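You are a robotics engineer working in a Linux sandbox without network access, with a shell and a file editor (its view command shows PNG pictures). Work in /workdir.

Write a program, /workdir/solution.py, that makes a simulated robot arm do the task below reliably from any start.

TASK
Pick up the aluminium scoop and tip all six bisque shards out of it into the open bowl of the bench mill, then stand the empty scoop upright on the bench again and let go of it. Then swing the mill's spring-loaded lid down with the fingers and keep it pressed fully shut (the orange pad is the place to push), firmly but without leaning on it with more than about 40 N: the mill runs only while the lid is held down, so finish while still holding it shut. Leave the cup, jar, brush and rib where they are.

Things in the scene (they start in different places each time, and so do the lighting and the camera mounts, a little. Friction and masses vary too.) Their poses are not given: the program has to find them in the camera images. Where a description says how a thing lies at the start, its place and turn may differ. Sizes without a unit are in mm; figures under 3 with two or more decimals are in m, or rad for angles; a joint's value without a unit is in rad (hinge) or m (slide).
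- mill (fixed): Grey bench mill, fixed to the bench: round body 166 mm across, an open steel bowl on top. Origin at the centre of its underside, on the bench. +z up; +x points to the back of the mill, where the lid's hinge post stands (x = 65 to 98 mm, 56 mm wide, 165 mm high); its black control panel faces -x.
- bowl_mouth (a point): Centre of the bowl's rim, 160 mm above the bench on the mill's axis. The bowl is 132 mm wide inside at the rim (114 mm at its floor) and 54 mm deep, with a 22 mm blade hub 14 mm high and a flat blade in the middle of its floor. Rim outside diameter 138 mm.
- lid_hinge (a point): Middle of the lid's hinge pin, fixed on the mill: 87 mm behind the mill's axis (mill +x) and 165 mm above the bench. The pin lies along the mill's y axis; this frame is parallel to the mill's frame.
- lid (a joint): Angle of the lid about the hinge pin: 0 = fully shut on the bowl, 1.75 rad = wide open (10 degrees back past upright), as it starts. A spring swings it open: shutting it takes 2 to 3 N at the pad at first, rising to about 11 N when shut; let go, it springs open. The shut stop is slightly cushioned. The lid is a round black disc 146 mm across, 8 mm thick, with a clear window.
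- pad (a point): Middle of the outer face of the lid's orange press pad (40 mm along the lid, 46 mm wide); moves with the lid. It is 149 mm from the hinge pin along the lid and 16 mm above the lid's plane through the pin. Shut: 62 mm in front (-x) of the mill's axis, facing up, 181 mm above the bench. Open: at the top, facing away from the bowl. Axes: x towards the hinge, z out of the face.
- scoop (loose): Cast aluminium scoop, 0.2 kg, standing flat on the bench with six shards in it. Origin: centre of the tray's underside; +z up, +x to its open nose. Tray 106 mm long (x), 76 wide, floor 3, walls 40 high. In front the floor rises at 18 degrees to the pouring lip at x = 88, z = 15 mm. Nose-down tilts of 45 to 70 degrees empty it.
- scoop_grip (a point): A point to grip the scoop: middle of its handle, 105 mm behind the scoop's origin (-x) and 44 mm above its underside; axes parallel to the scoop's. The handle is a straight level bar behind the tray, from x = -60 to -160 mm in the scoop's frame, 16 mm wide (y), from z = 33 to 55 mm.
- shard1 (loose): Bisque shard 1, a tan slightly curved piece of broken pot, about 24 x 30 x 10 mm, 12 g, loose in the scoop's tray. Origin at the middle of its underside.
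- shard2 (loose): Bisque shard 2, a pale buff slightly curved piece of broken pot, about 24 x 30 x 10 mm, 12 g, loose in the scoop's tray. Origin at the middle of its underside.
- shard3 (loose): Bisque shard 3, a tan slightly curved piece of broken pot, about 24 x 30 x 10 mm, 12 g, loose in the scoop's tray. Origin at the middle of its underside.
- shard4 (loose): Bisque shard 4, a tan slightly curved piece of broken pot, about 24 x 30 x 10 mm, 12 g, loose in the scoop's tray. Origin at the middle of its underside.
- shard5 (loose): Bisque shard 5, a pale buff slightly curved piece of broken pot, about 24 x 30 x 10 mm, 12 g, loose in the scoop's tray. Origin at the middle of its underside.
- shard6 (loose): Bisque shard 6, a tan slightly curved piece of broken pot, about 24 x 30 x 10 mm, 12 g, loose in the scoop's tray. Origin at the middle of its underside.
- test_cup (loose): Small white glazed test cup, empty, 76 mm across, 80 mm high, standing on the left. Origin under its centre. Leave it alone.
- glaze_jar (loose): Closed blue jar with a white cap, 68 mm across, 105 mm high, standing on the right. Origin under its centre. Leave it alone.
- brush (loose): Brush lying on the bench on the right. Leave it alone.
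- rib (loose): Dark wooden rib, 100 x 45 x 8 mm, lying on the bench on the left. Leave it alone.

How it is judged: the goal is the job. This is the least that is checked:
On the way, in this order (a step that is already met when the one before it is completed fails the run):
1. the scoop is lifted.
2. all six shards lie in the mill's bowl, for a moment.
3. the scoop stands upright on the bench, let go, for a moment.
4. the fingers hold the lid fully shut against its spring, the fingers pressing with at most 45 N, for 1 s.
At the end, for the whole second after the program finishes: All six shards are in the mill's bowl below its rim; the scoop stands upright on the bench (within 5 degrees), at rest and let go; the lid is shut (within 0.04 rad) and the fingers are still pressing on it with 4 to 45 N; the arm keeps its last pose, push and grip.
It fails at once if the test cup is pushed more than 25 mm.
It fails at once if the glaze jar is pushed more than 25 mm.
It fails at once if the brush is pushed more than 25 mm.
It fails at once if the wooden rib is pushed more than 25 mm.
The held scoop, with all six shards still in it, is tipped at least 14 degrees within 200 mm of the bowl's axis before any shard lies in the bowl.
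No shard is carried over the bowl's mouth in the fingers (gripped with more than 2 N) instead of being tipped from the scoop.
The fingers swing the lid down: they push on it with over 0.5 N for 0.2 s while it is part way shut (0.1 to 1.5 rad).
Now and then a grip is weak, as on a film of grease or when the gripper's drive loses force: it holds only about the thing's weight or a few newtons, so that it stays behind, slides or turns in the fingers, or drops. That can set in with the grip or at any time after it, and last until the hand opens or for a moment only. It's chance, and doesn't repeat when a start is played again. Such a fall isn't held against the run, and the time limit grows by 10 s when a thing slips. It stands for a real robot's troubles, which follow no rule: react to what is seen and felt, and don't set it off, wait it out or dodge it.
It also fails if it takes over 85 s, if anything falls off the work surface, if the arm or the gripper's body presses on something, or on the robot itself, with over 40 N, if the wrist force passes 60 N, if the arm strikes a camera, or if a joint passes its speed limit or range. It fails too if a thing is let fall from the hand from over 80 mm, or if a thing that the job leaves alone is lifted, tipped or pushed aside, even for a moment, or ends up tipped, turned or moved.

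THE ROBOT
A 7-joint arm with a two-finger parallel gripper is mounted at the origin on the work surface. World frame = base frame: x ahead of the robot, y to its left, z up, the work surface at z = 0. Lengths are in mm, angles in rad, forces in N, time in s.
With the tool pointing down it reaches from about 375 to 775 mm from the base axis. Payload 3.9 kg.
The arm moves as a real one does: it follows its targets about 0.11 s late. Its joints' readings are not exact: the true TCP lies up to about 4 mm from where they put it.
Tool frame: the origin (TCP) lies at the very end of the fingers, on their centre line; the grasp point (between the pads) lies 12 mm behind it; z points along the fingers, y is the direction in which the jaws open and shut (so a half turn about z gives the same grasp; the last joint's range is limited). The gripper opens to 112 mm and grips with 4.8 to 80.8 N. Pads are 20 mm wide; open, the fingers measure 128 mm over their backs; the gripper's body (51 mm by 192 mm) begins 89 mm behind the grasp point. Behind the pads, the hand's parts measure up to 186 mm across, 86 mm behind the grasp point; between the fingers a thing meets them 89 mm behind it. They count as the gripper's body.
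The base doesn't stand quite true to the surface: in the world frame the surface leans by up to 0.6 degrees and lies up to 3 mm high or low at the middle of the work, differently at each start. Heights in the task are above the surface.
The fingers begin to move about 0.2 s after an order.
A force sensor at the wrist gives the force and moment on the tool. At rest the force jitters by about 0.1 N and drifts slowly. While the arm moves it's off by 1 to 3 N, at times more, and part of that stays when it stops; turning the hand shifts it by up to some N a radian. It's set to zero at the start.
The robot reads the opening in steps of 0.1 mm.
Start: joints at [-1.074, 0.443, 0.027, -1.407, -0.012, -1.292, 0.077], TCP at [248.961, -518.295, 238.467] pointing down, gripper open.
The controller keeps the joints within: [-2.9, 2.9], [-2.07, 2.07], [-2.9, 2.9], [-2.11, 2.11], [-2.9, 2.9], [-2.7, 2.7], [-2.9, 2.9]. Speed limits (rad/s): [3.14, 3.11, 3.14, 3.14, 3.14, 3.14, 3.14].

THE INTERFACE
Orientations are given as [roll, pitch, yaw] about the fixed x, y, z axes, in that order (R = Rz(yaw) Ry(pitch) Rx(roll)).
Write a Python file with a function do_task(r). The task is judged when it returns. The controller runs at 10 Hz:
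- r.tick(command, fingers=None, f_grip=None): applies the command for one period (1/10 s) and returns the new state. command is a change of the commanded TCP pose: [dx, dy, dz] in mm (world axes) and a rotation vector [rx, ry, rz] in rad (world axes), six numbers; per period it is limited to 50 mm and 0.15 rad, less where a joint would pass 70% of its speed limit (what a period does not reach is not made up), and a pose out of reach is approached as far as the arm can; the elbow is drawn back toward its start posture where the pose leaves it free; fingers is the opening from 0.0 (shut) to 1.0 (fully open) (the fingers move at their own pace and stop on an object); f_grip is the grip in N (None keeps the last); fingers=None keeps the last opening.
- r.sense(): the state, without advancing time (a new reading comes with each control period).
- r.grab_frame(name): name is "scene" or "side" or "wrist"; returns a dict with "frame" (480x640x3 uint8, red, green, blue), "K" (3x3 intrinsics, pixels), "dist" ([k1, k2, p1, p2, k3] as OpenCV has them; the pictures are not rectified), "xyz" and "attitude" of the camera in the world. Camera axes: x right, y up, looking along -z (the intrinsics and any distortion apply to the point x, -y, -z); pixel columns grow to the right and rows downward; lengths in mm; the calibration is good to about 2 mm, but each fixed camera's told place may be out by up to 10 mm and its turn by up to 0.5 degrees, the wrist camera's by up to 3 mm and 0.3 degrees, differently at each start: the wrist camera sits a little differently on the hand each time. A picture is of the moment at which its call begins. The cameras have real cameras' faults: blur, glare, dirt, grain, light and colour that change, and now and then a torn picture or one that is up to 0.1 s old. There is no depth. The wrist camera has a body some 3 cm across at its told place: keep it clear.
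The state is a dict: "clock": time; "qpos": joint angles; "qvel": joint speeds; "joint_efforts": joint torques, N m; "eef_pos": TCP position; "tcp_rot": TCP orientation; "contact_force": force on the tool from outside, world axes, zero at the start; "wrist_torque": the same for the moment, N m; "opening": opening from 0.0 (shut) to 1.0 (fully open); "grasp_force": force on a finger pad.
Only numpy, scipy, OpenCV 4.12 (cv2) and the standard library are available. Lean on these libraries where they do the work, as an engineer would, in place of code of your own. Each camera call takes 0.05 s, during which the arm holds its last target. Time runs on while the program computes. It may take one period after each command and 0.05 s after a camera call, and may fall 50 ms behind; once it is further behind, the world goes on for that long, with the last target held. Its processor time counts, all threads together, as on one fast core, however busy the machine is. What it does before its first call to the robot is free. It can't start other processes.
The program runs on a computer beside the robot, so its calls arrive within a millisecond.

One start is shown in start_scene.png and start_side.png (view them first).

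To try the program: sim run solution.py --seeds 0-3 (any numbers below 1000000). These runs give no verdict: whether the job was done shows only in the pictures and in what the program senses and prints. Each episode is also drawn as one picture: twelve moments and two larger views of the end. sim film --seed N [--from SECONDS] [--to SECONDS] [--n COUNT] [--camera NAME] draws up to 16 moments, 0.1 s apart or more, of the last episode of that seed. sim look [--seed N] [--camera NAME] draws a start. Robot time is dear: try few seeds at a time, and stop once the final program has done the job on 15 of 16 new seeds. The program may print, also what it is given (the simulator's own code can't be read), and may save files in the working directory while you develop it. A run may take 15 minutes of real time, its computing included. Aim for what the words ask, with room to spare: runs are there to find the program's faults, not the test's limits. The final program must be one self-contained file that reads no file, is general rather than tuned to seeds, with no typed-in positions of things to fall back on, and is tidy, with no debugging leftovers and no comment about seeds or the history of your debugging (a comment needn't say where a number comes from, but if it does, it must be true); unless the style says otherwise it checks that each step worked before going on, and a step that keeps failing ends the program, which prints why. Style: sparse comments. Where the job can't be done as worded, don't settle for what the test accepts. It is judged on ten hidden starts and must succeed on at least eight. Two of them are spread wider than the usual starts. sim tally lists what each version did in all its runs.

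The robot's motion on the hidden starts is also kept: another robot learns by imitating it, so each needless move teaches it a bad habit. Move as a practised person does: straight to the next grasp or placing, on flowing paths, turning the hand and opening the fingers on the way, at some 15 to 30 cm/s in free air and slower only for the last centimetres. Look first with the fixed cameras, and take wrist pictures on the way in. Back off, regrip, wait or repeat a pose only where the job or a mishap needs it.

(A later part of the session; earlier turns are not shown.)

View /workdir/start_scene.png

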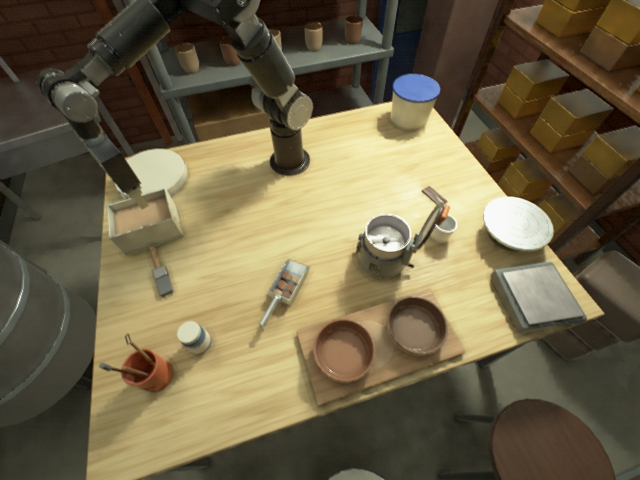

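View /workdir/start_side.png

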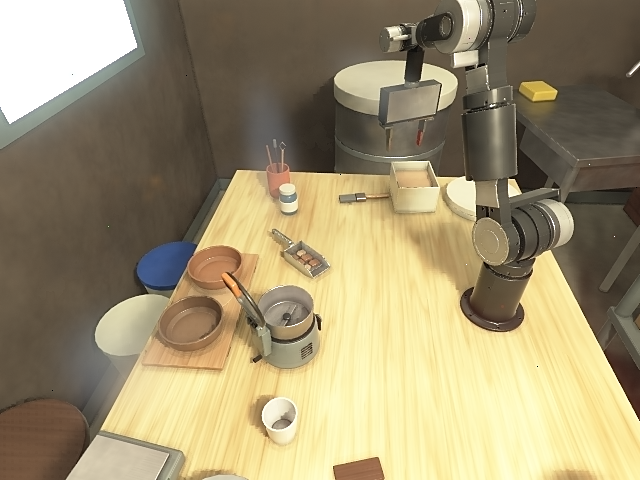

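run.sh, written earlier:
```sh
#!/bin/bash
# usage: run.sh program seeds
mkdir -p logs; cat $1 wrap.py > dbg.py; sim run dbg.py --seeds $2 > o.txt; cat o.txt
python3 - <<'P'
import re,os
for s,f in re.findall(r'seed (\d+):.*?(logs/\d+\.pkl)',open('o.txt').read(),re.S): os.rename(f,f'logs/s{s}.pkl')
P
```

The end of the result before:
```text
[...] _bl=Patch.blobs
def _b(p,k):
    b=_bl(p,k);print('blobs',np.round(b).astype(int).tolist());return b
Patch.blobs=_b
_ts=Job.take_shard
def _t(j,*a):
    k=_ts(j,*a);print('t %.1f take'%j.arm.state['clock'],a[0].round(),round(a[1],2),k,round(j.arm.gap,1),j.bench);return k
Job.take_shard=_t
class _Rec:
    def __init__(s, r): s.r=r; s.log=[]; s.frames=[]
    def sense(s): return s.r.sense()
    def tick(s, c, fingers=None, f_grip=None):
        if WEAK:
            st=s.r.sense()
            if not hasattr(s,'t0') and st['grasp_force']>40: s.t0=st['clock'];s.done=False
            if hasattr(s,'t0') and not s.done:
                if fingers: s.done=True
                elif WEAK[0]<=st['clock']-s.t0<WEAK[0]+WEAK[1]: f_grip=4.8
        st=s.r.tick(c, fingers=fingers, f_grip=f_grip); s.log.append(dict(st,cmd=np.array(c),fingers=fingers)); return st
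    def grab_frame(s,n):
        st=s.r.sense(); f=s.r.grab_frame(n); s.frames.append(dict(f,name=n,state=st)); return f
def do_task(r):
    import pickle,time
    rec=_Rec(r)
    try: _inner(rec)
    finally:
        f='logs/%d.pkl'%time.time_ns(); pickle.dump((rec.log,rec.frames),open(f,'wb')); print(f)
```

```bash
cd /workdir && awk 'length>120{print FILENAME": "FNR": "length}' solution.py; grep -n "print(" solution.py; grep -n -i "seed\|debug" solution.py; python3 -m pyflakes solution.py 2>&1 | head; cat run.sh; for n in $(grep -oP "^\s*def \K\w+" solution.py); do c=$(grep -c "\b$n\b" solution.py); [ $c -lt 2 ] && echo unused $n; done; sim tally | tail -30
```

```bash
cd /workdir && sim run solution.py --seeds 100-103
```

```text
solution.py: 119: 121
440:                print("Mishap:", why)
454:            print("Mishap:", why)
610:                print("Mishap:", why)
650:                print("Mishap:", why)
741:        print(f"Put {count} spilt shards back into the scoop.")
849:        print("The scoop is empty and back on the bench, and the lid is held shut.")
851:            print(f"But {job.missing} of the shards were not found after a spill and may not be in the bowl.")
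853:        print("Stopped:", why)
#!/bin/bash
# usage: run.sh program seeds
mkdir -p logs; cat $1 wrap.py | sed "s/^WEAK=None/WEAK=${3:-None}/" > dbg.py; sim run dbg.py --seeds $2 > o.txt; cat o.txt
python3 - <<'P'
import re,os
for s,f in re.findall(r'seed (\d+):.*?(logs/\d+\.pkl)',open('o.txt').read(),re.S): os.rename(f,f'logs/s{s}.pkl')
P
unused do_task
versions 1-7: 36 runs
version 8, dbg.py: 1 runs, on seeds 4; peak wrist force 30 N, highest fall 102 mm, largest shift of a thing to be left alone 0 mm
version 9, dbg.py: 1 runs, on seeds 5; peak wrist force 11 N, highest fall 241 mm, largest shift of a thing to be left alone 0 mm
version 10, dbg.py: 1 runs, on seeds 8; peak wrist force 26 N, highest fall 39 mm, largest shift of a thing to be left alone 0 mm
version 11, dbg.py: 1 runs, on seeds 4; peak wrist force 52 N, highest fall 117 mm, largest shift of a thing to be left alone 0 mm
version 12, dbg.py: 1 runs, on seeds 5; peak wrist force 47 N, highest fall 255 mm, largest shift of a thing to be left alone 0 mm
version 13, dbg.py: 1 runs, on seeds 0; peak wrist force 67 N, highest fall 87 mm, largest shift of a thing to be left alone 0 mm
version 14, dbg.py: 1 runs, on seeds 0; peak wrist force 66 N, highest fall 83 mm, largest shift of a thing to be left alone 0 mm
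version 15, dbg.py: 1 runs, on seeds 5; peak wrist force 23 N, highest fall 26 mm, largest shift of a thing to be left alone 0 mm
version 16, dbg.py: 1 runs, on seeds 0; peak wrist force 32 N, highest fall 80 mm, largest shift of a thing to be left alone 0 mm
version 17, dbg.py: 1 runs, on seeds 7; peak wrist force 47 N, highest fall 205 mm, largest shift of a thing to be left alone 0 mm
version 18, dbg.py: 1 runs, on seeds 7; peak wrist force 0 N, highest fall 0 mm, largest shift of a thing to be left alone 0 mm
version 19, dbg.py: 1 runs, on seeds 7; peak wrist force 45 N, highest fall 206 mm, largest shift of a thing to be left alone 0 mm
The program as it stands hasn't run.
```

```text
seed 100: ran (24.12 s, 0.47 s of it while the program computed)
  peaks (forces smoothed over 0.04 s; joint_speed as a share of its limit): {'wrist_N': 27.01, 'joint_speed': 0.56}
  printed:
    The scoop is empty and back on the bench, and the lid is held shut.
seed 101: ran (27.84 s, 0.49 s of it while the program computed)
  peaks (forces smoothed over 0.04 s; joint_speed as a share of its limit): {'wrist_N': 27.62, 'joint_speed': 0.28}
  printed:
    The scoop is empty and back on the bench, and the lid is held shut.
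seed 102: ran (24.26 s, 0.51 s of it while the program computed)
  peaks (forces smoothed over 0.04 s; joint_speed as a share of its limit): {'wrist_N': 26.52, 'joint_speed': 0.53}
  printed:
    The scoop is empty and back on the bench, and the lid is held shut.
seed 103: ran (30.83 s, 0.48 s of it while the program computed)
  peaks (forces smoothed over 0.04 s; joint_speed as a share of its limit): {'wrist_N': 29.5, 'joint_speed': 0.28}
  printed:
    The scoop is empty and back on the bench, and the lid is held shut.
seed 100 drawn, picture: /workdir/pics/film_52_100.png
seed 101 drawn, picture: /workdir/pics/film_52_101.png
seed 102 drawn, picture: /workdir/pics/film_52_102.png
seed 103 drawn, picture: /workdir/pics/film_52_103.png
4 run
```

View /workdir/pics/film_52_100.png

View /workdir/pics/film_52_101.png

View /workdir/pics/film_52_102.png

View /workdir/pics/film_52_103.png

```bash
cd /workdir && sim tally | tail -4
```

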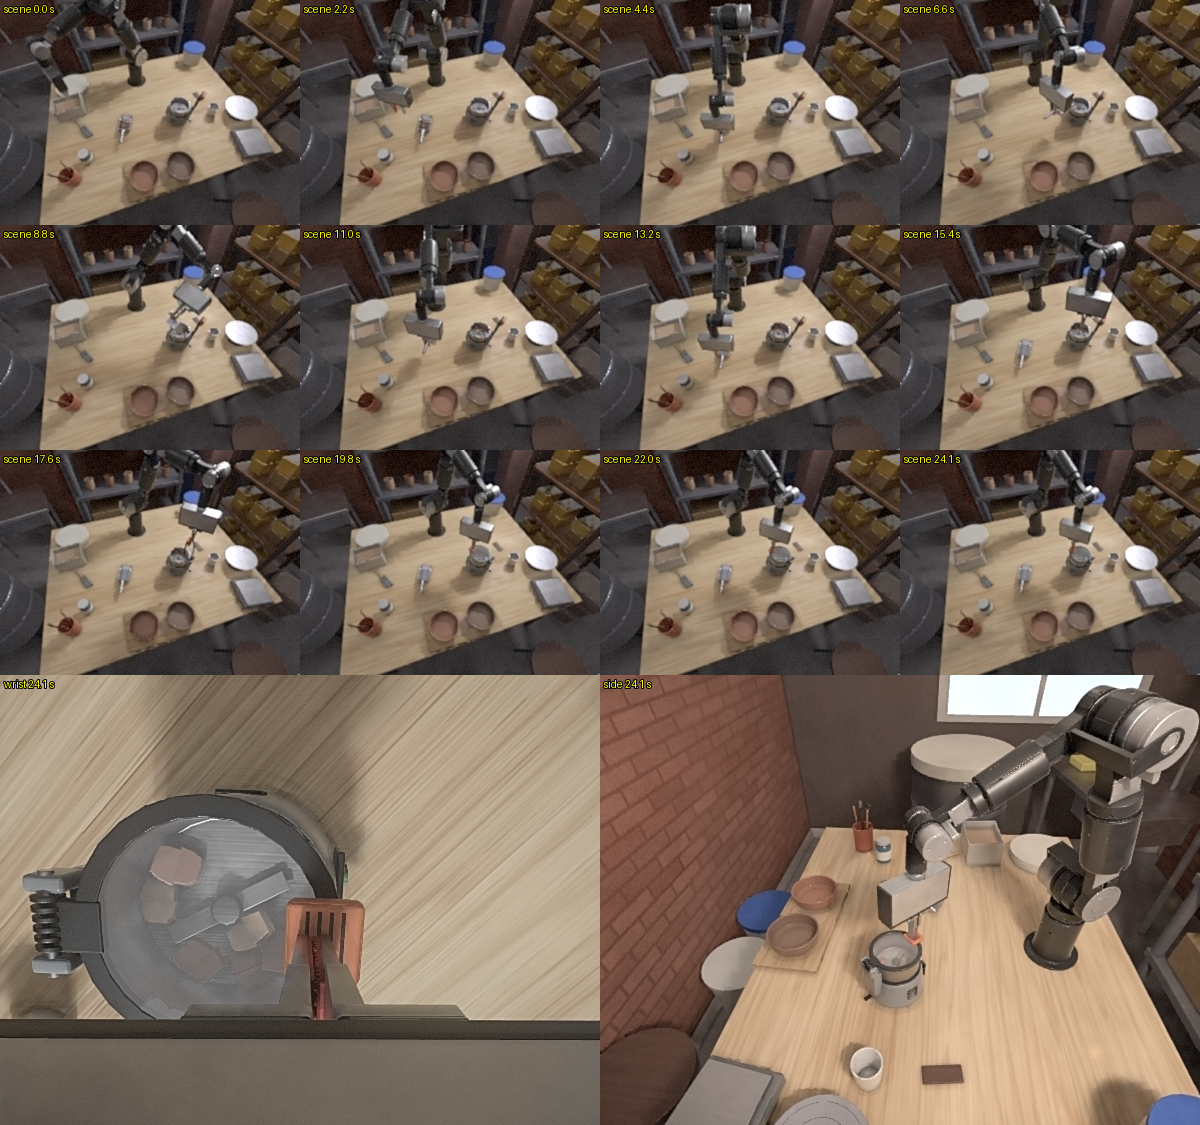

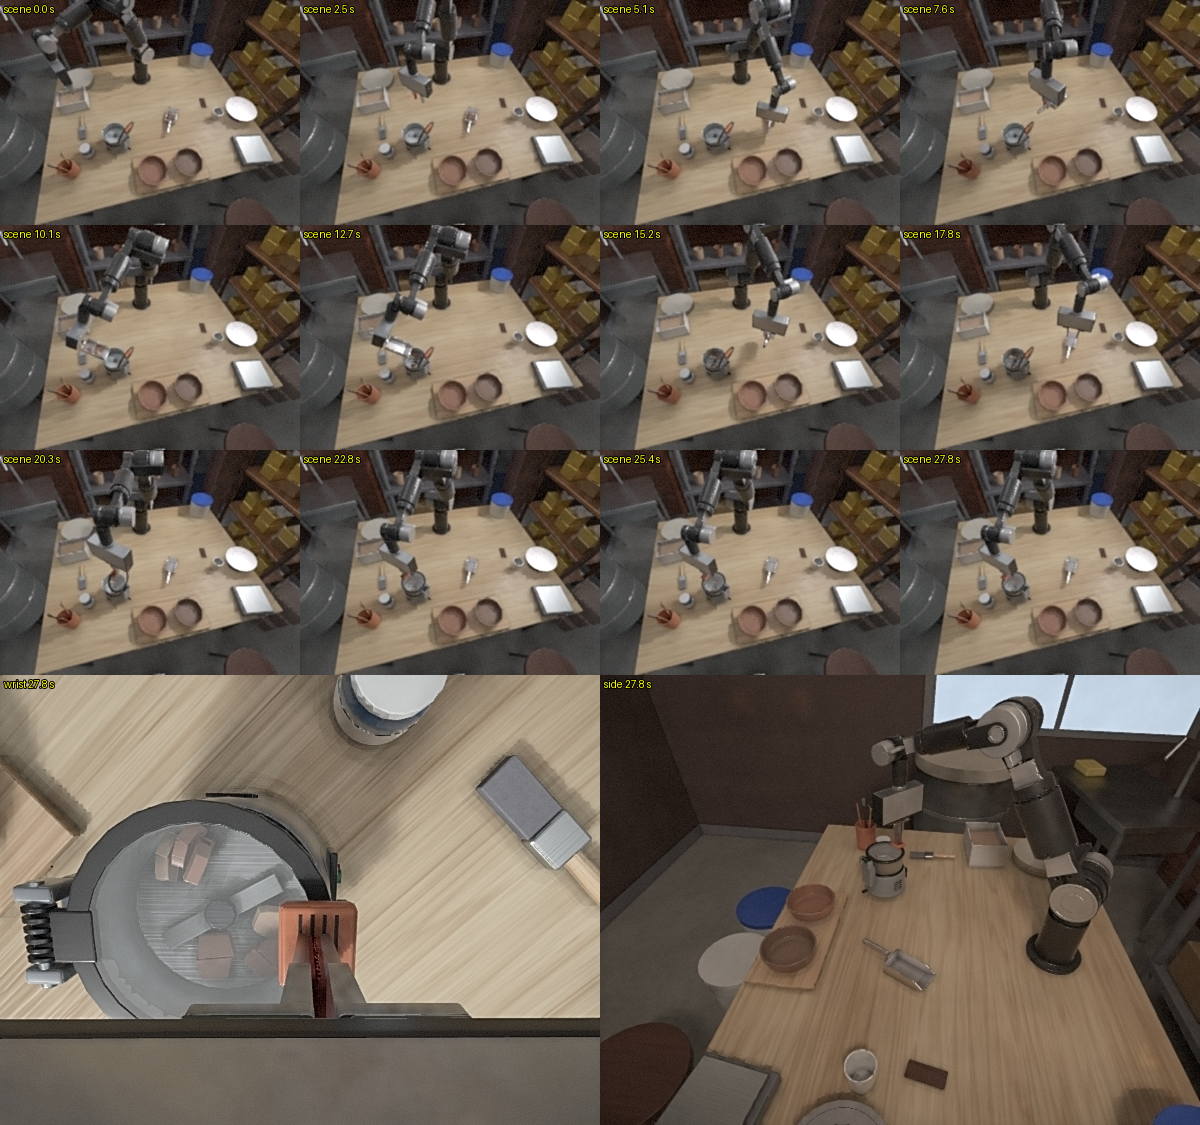

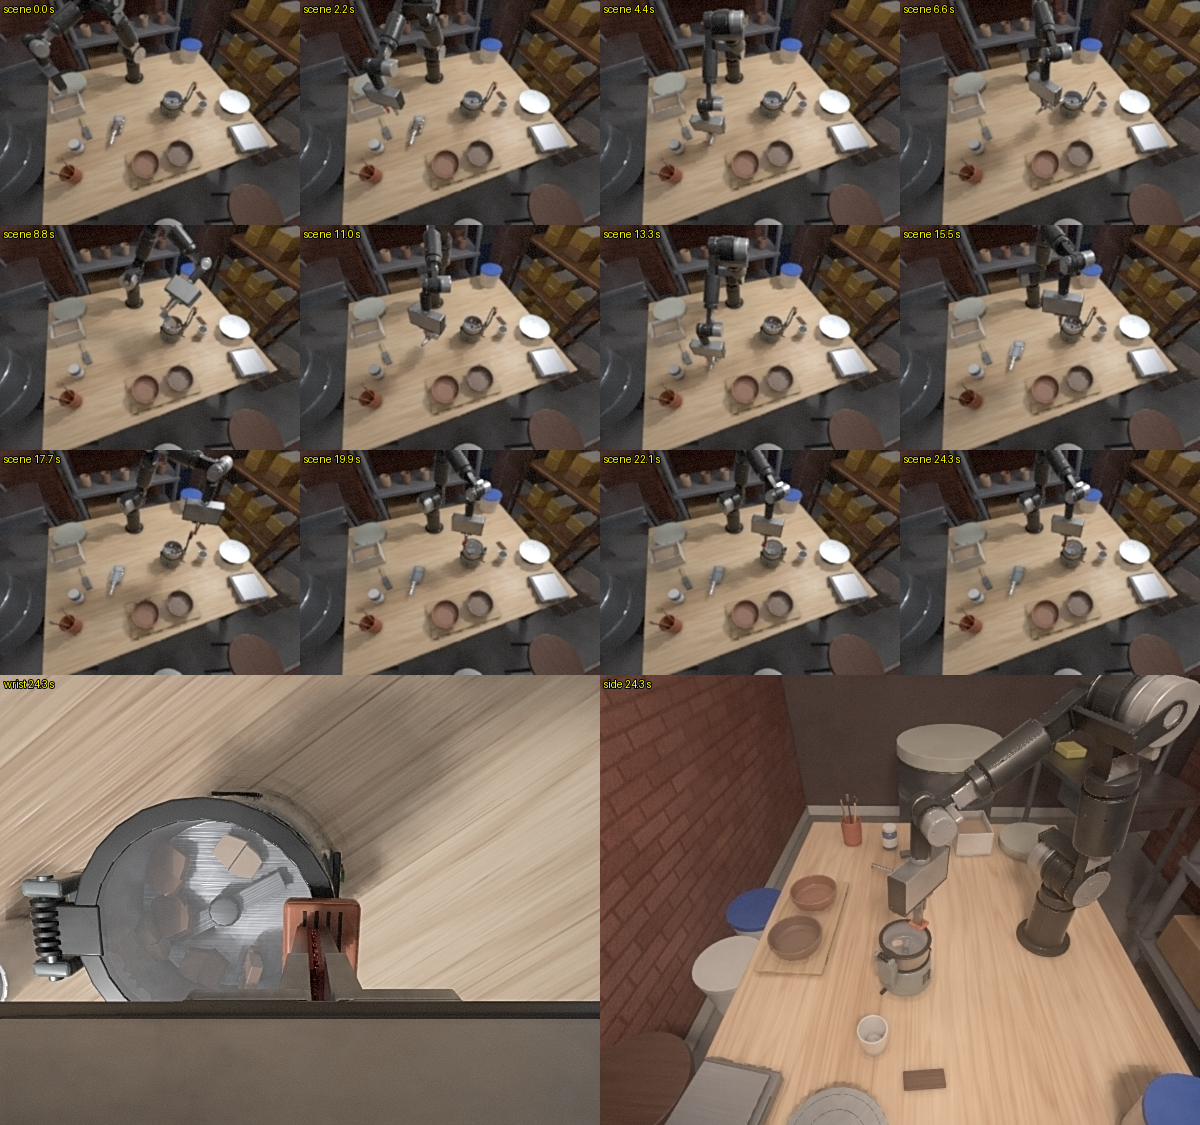

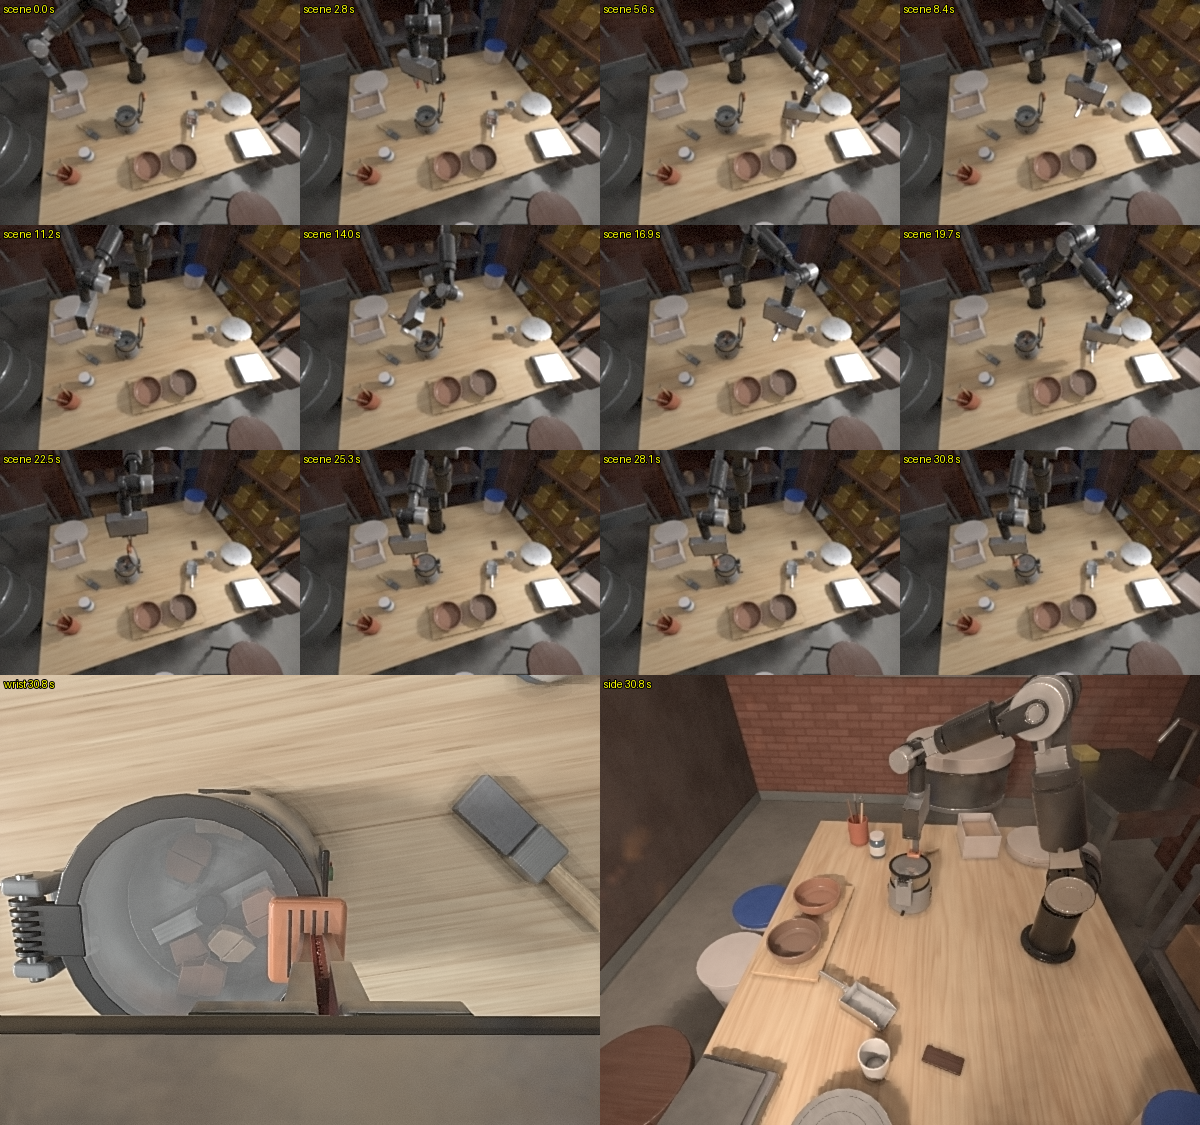

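```text
version 17, dbg.py: 1 runs, on seeds 7; peak wrist force 47 N, highest fall 205 mm, largest shift of a thing to be left alone 0 mm
version 18, dbg.py: 1 runs, on seeds 7; peak wrist force 0 N, highest fall 0 mm, largest shift of a thing to be left alone 0 mm
version 19, dbg.py: 1 runs, on seeds 7; peak wrist force 45 N, highest fall 206 mm, largest shift of a thing to be left alone 0 mm
version 20, solution.py as it stands: 4 runs, on seeds 100-103; peak wrist force 30 N, highest fall 41 mm, largest shift of a thing to be left alone 0 mm
```

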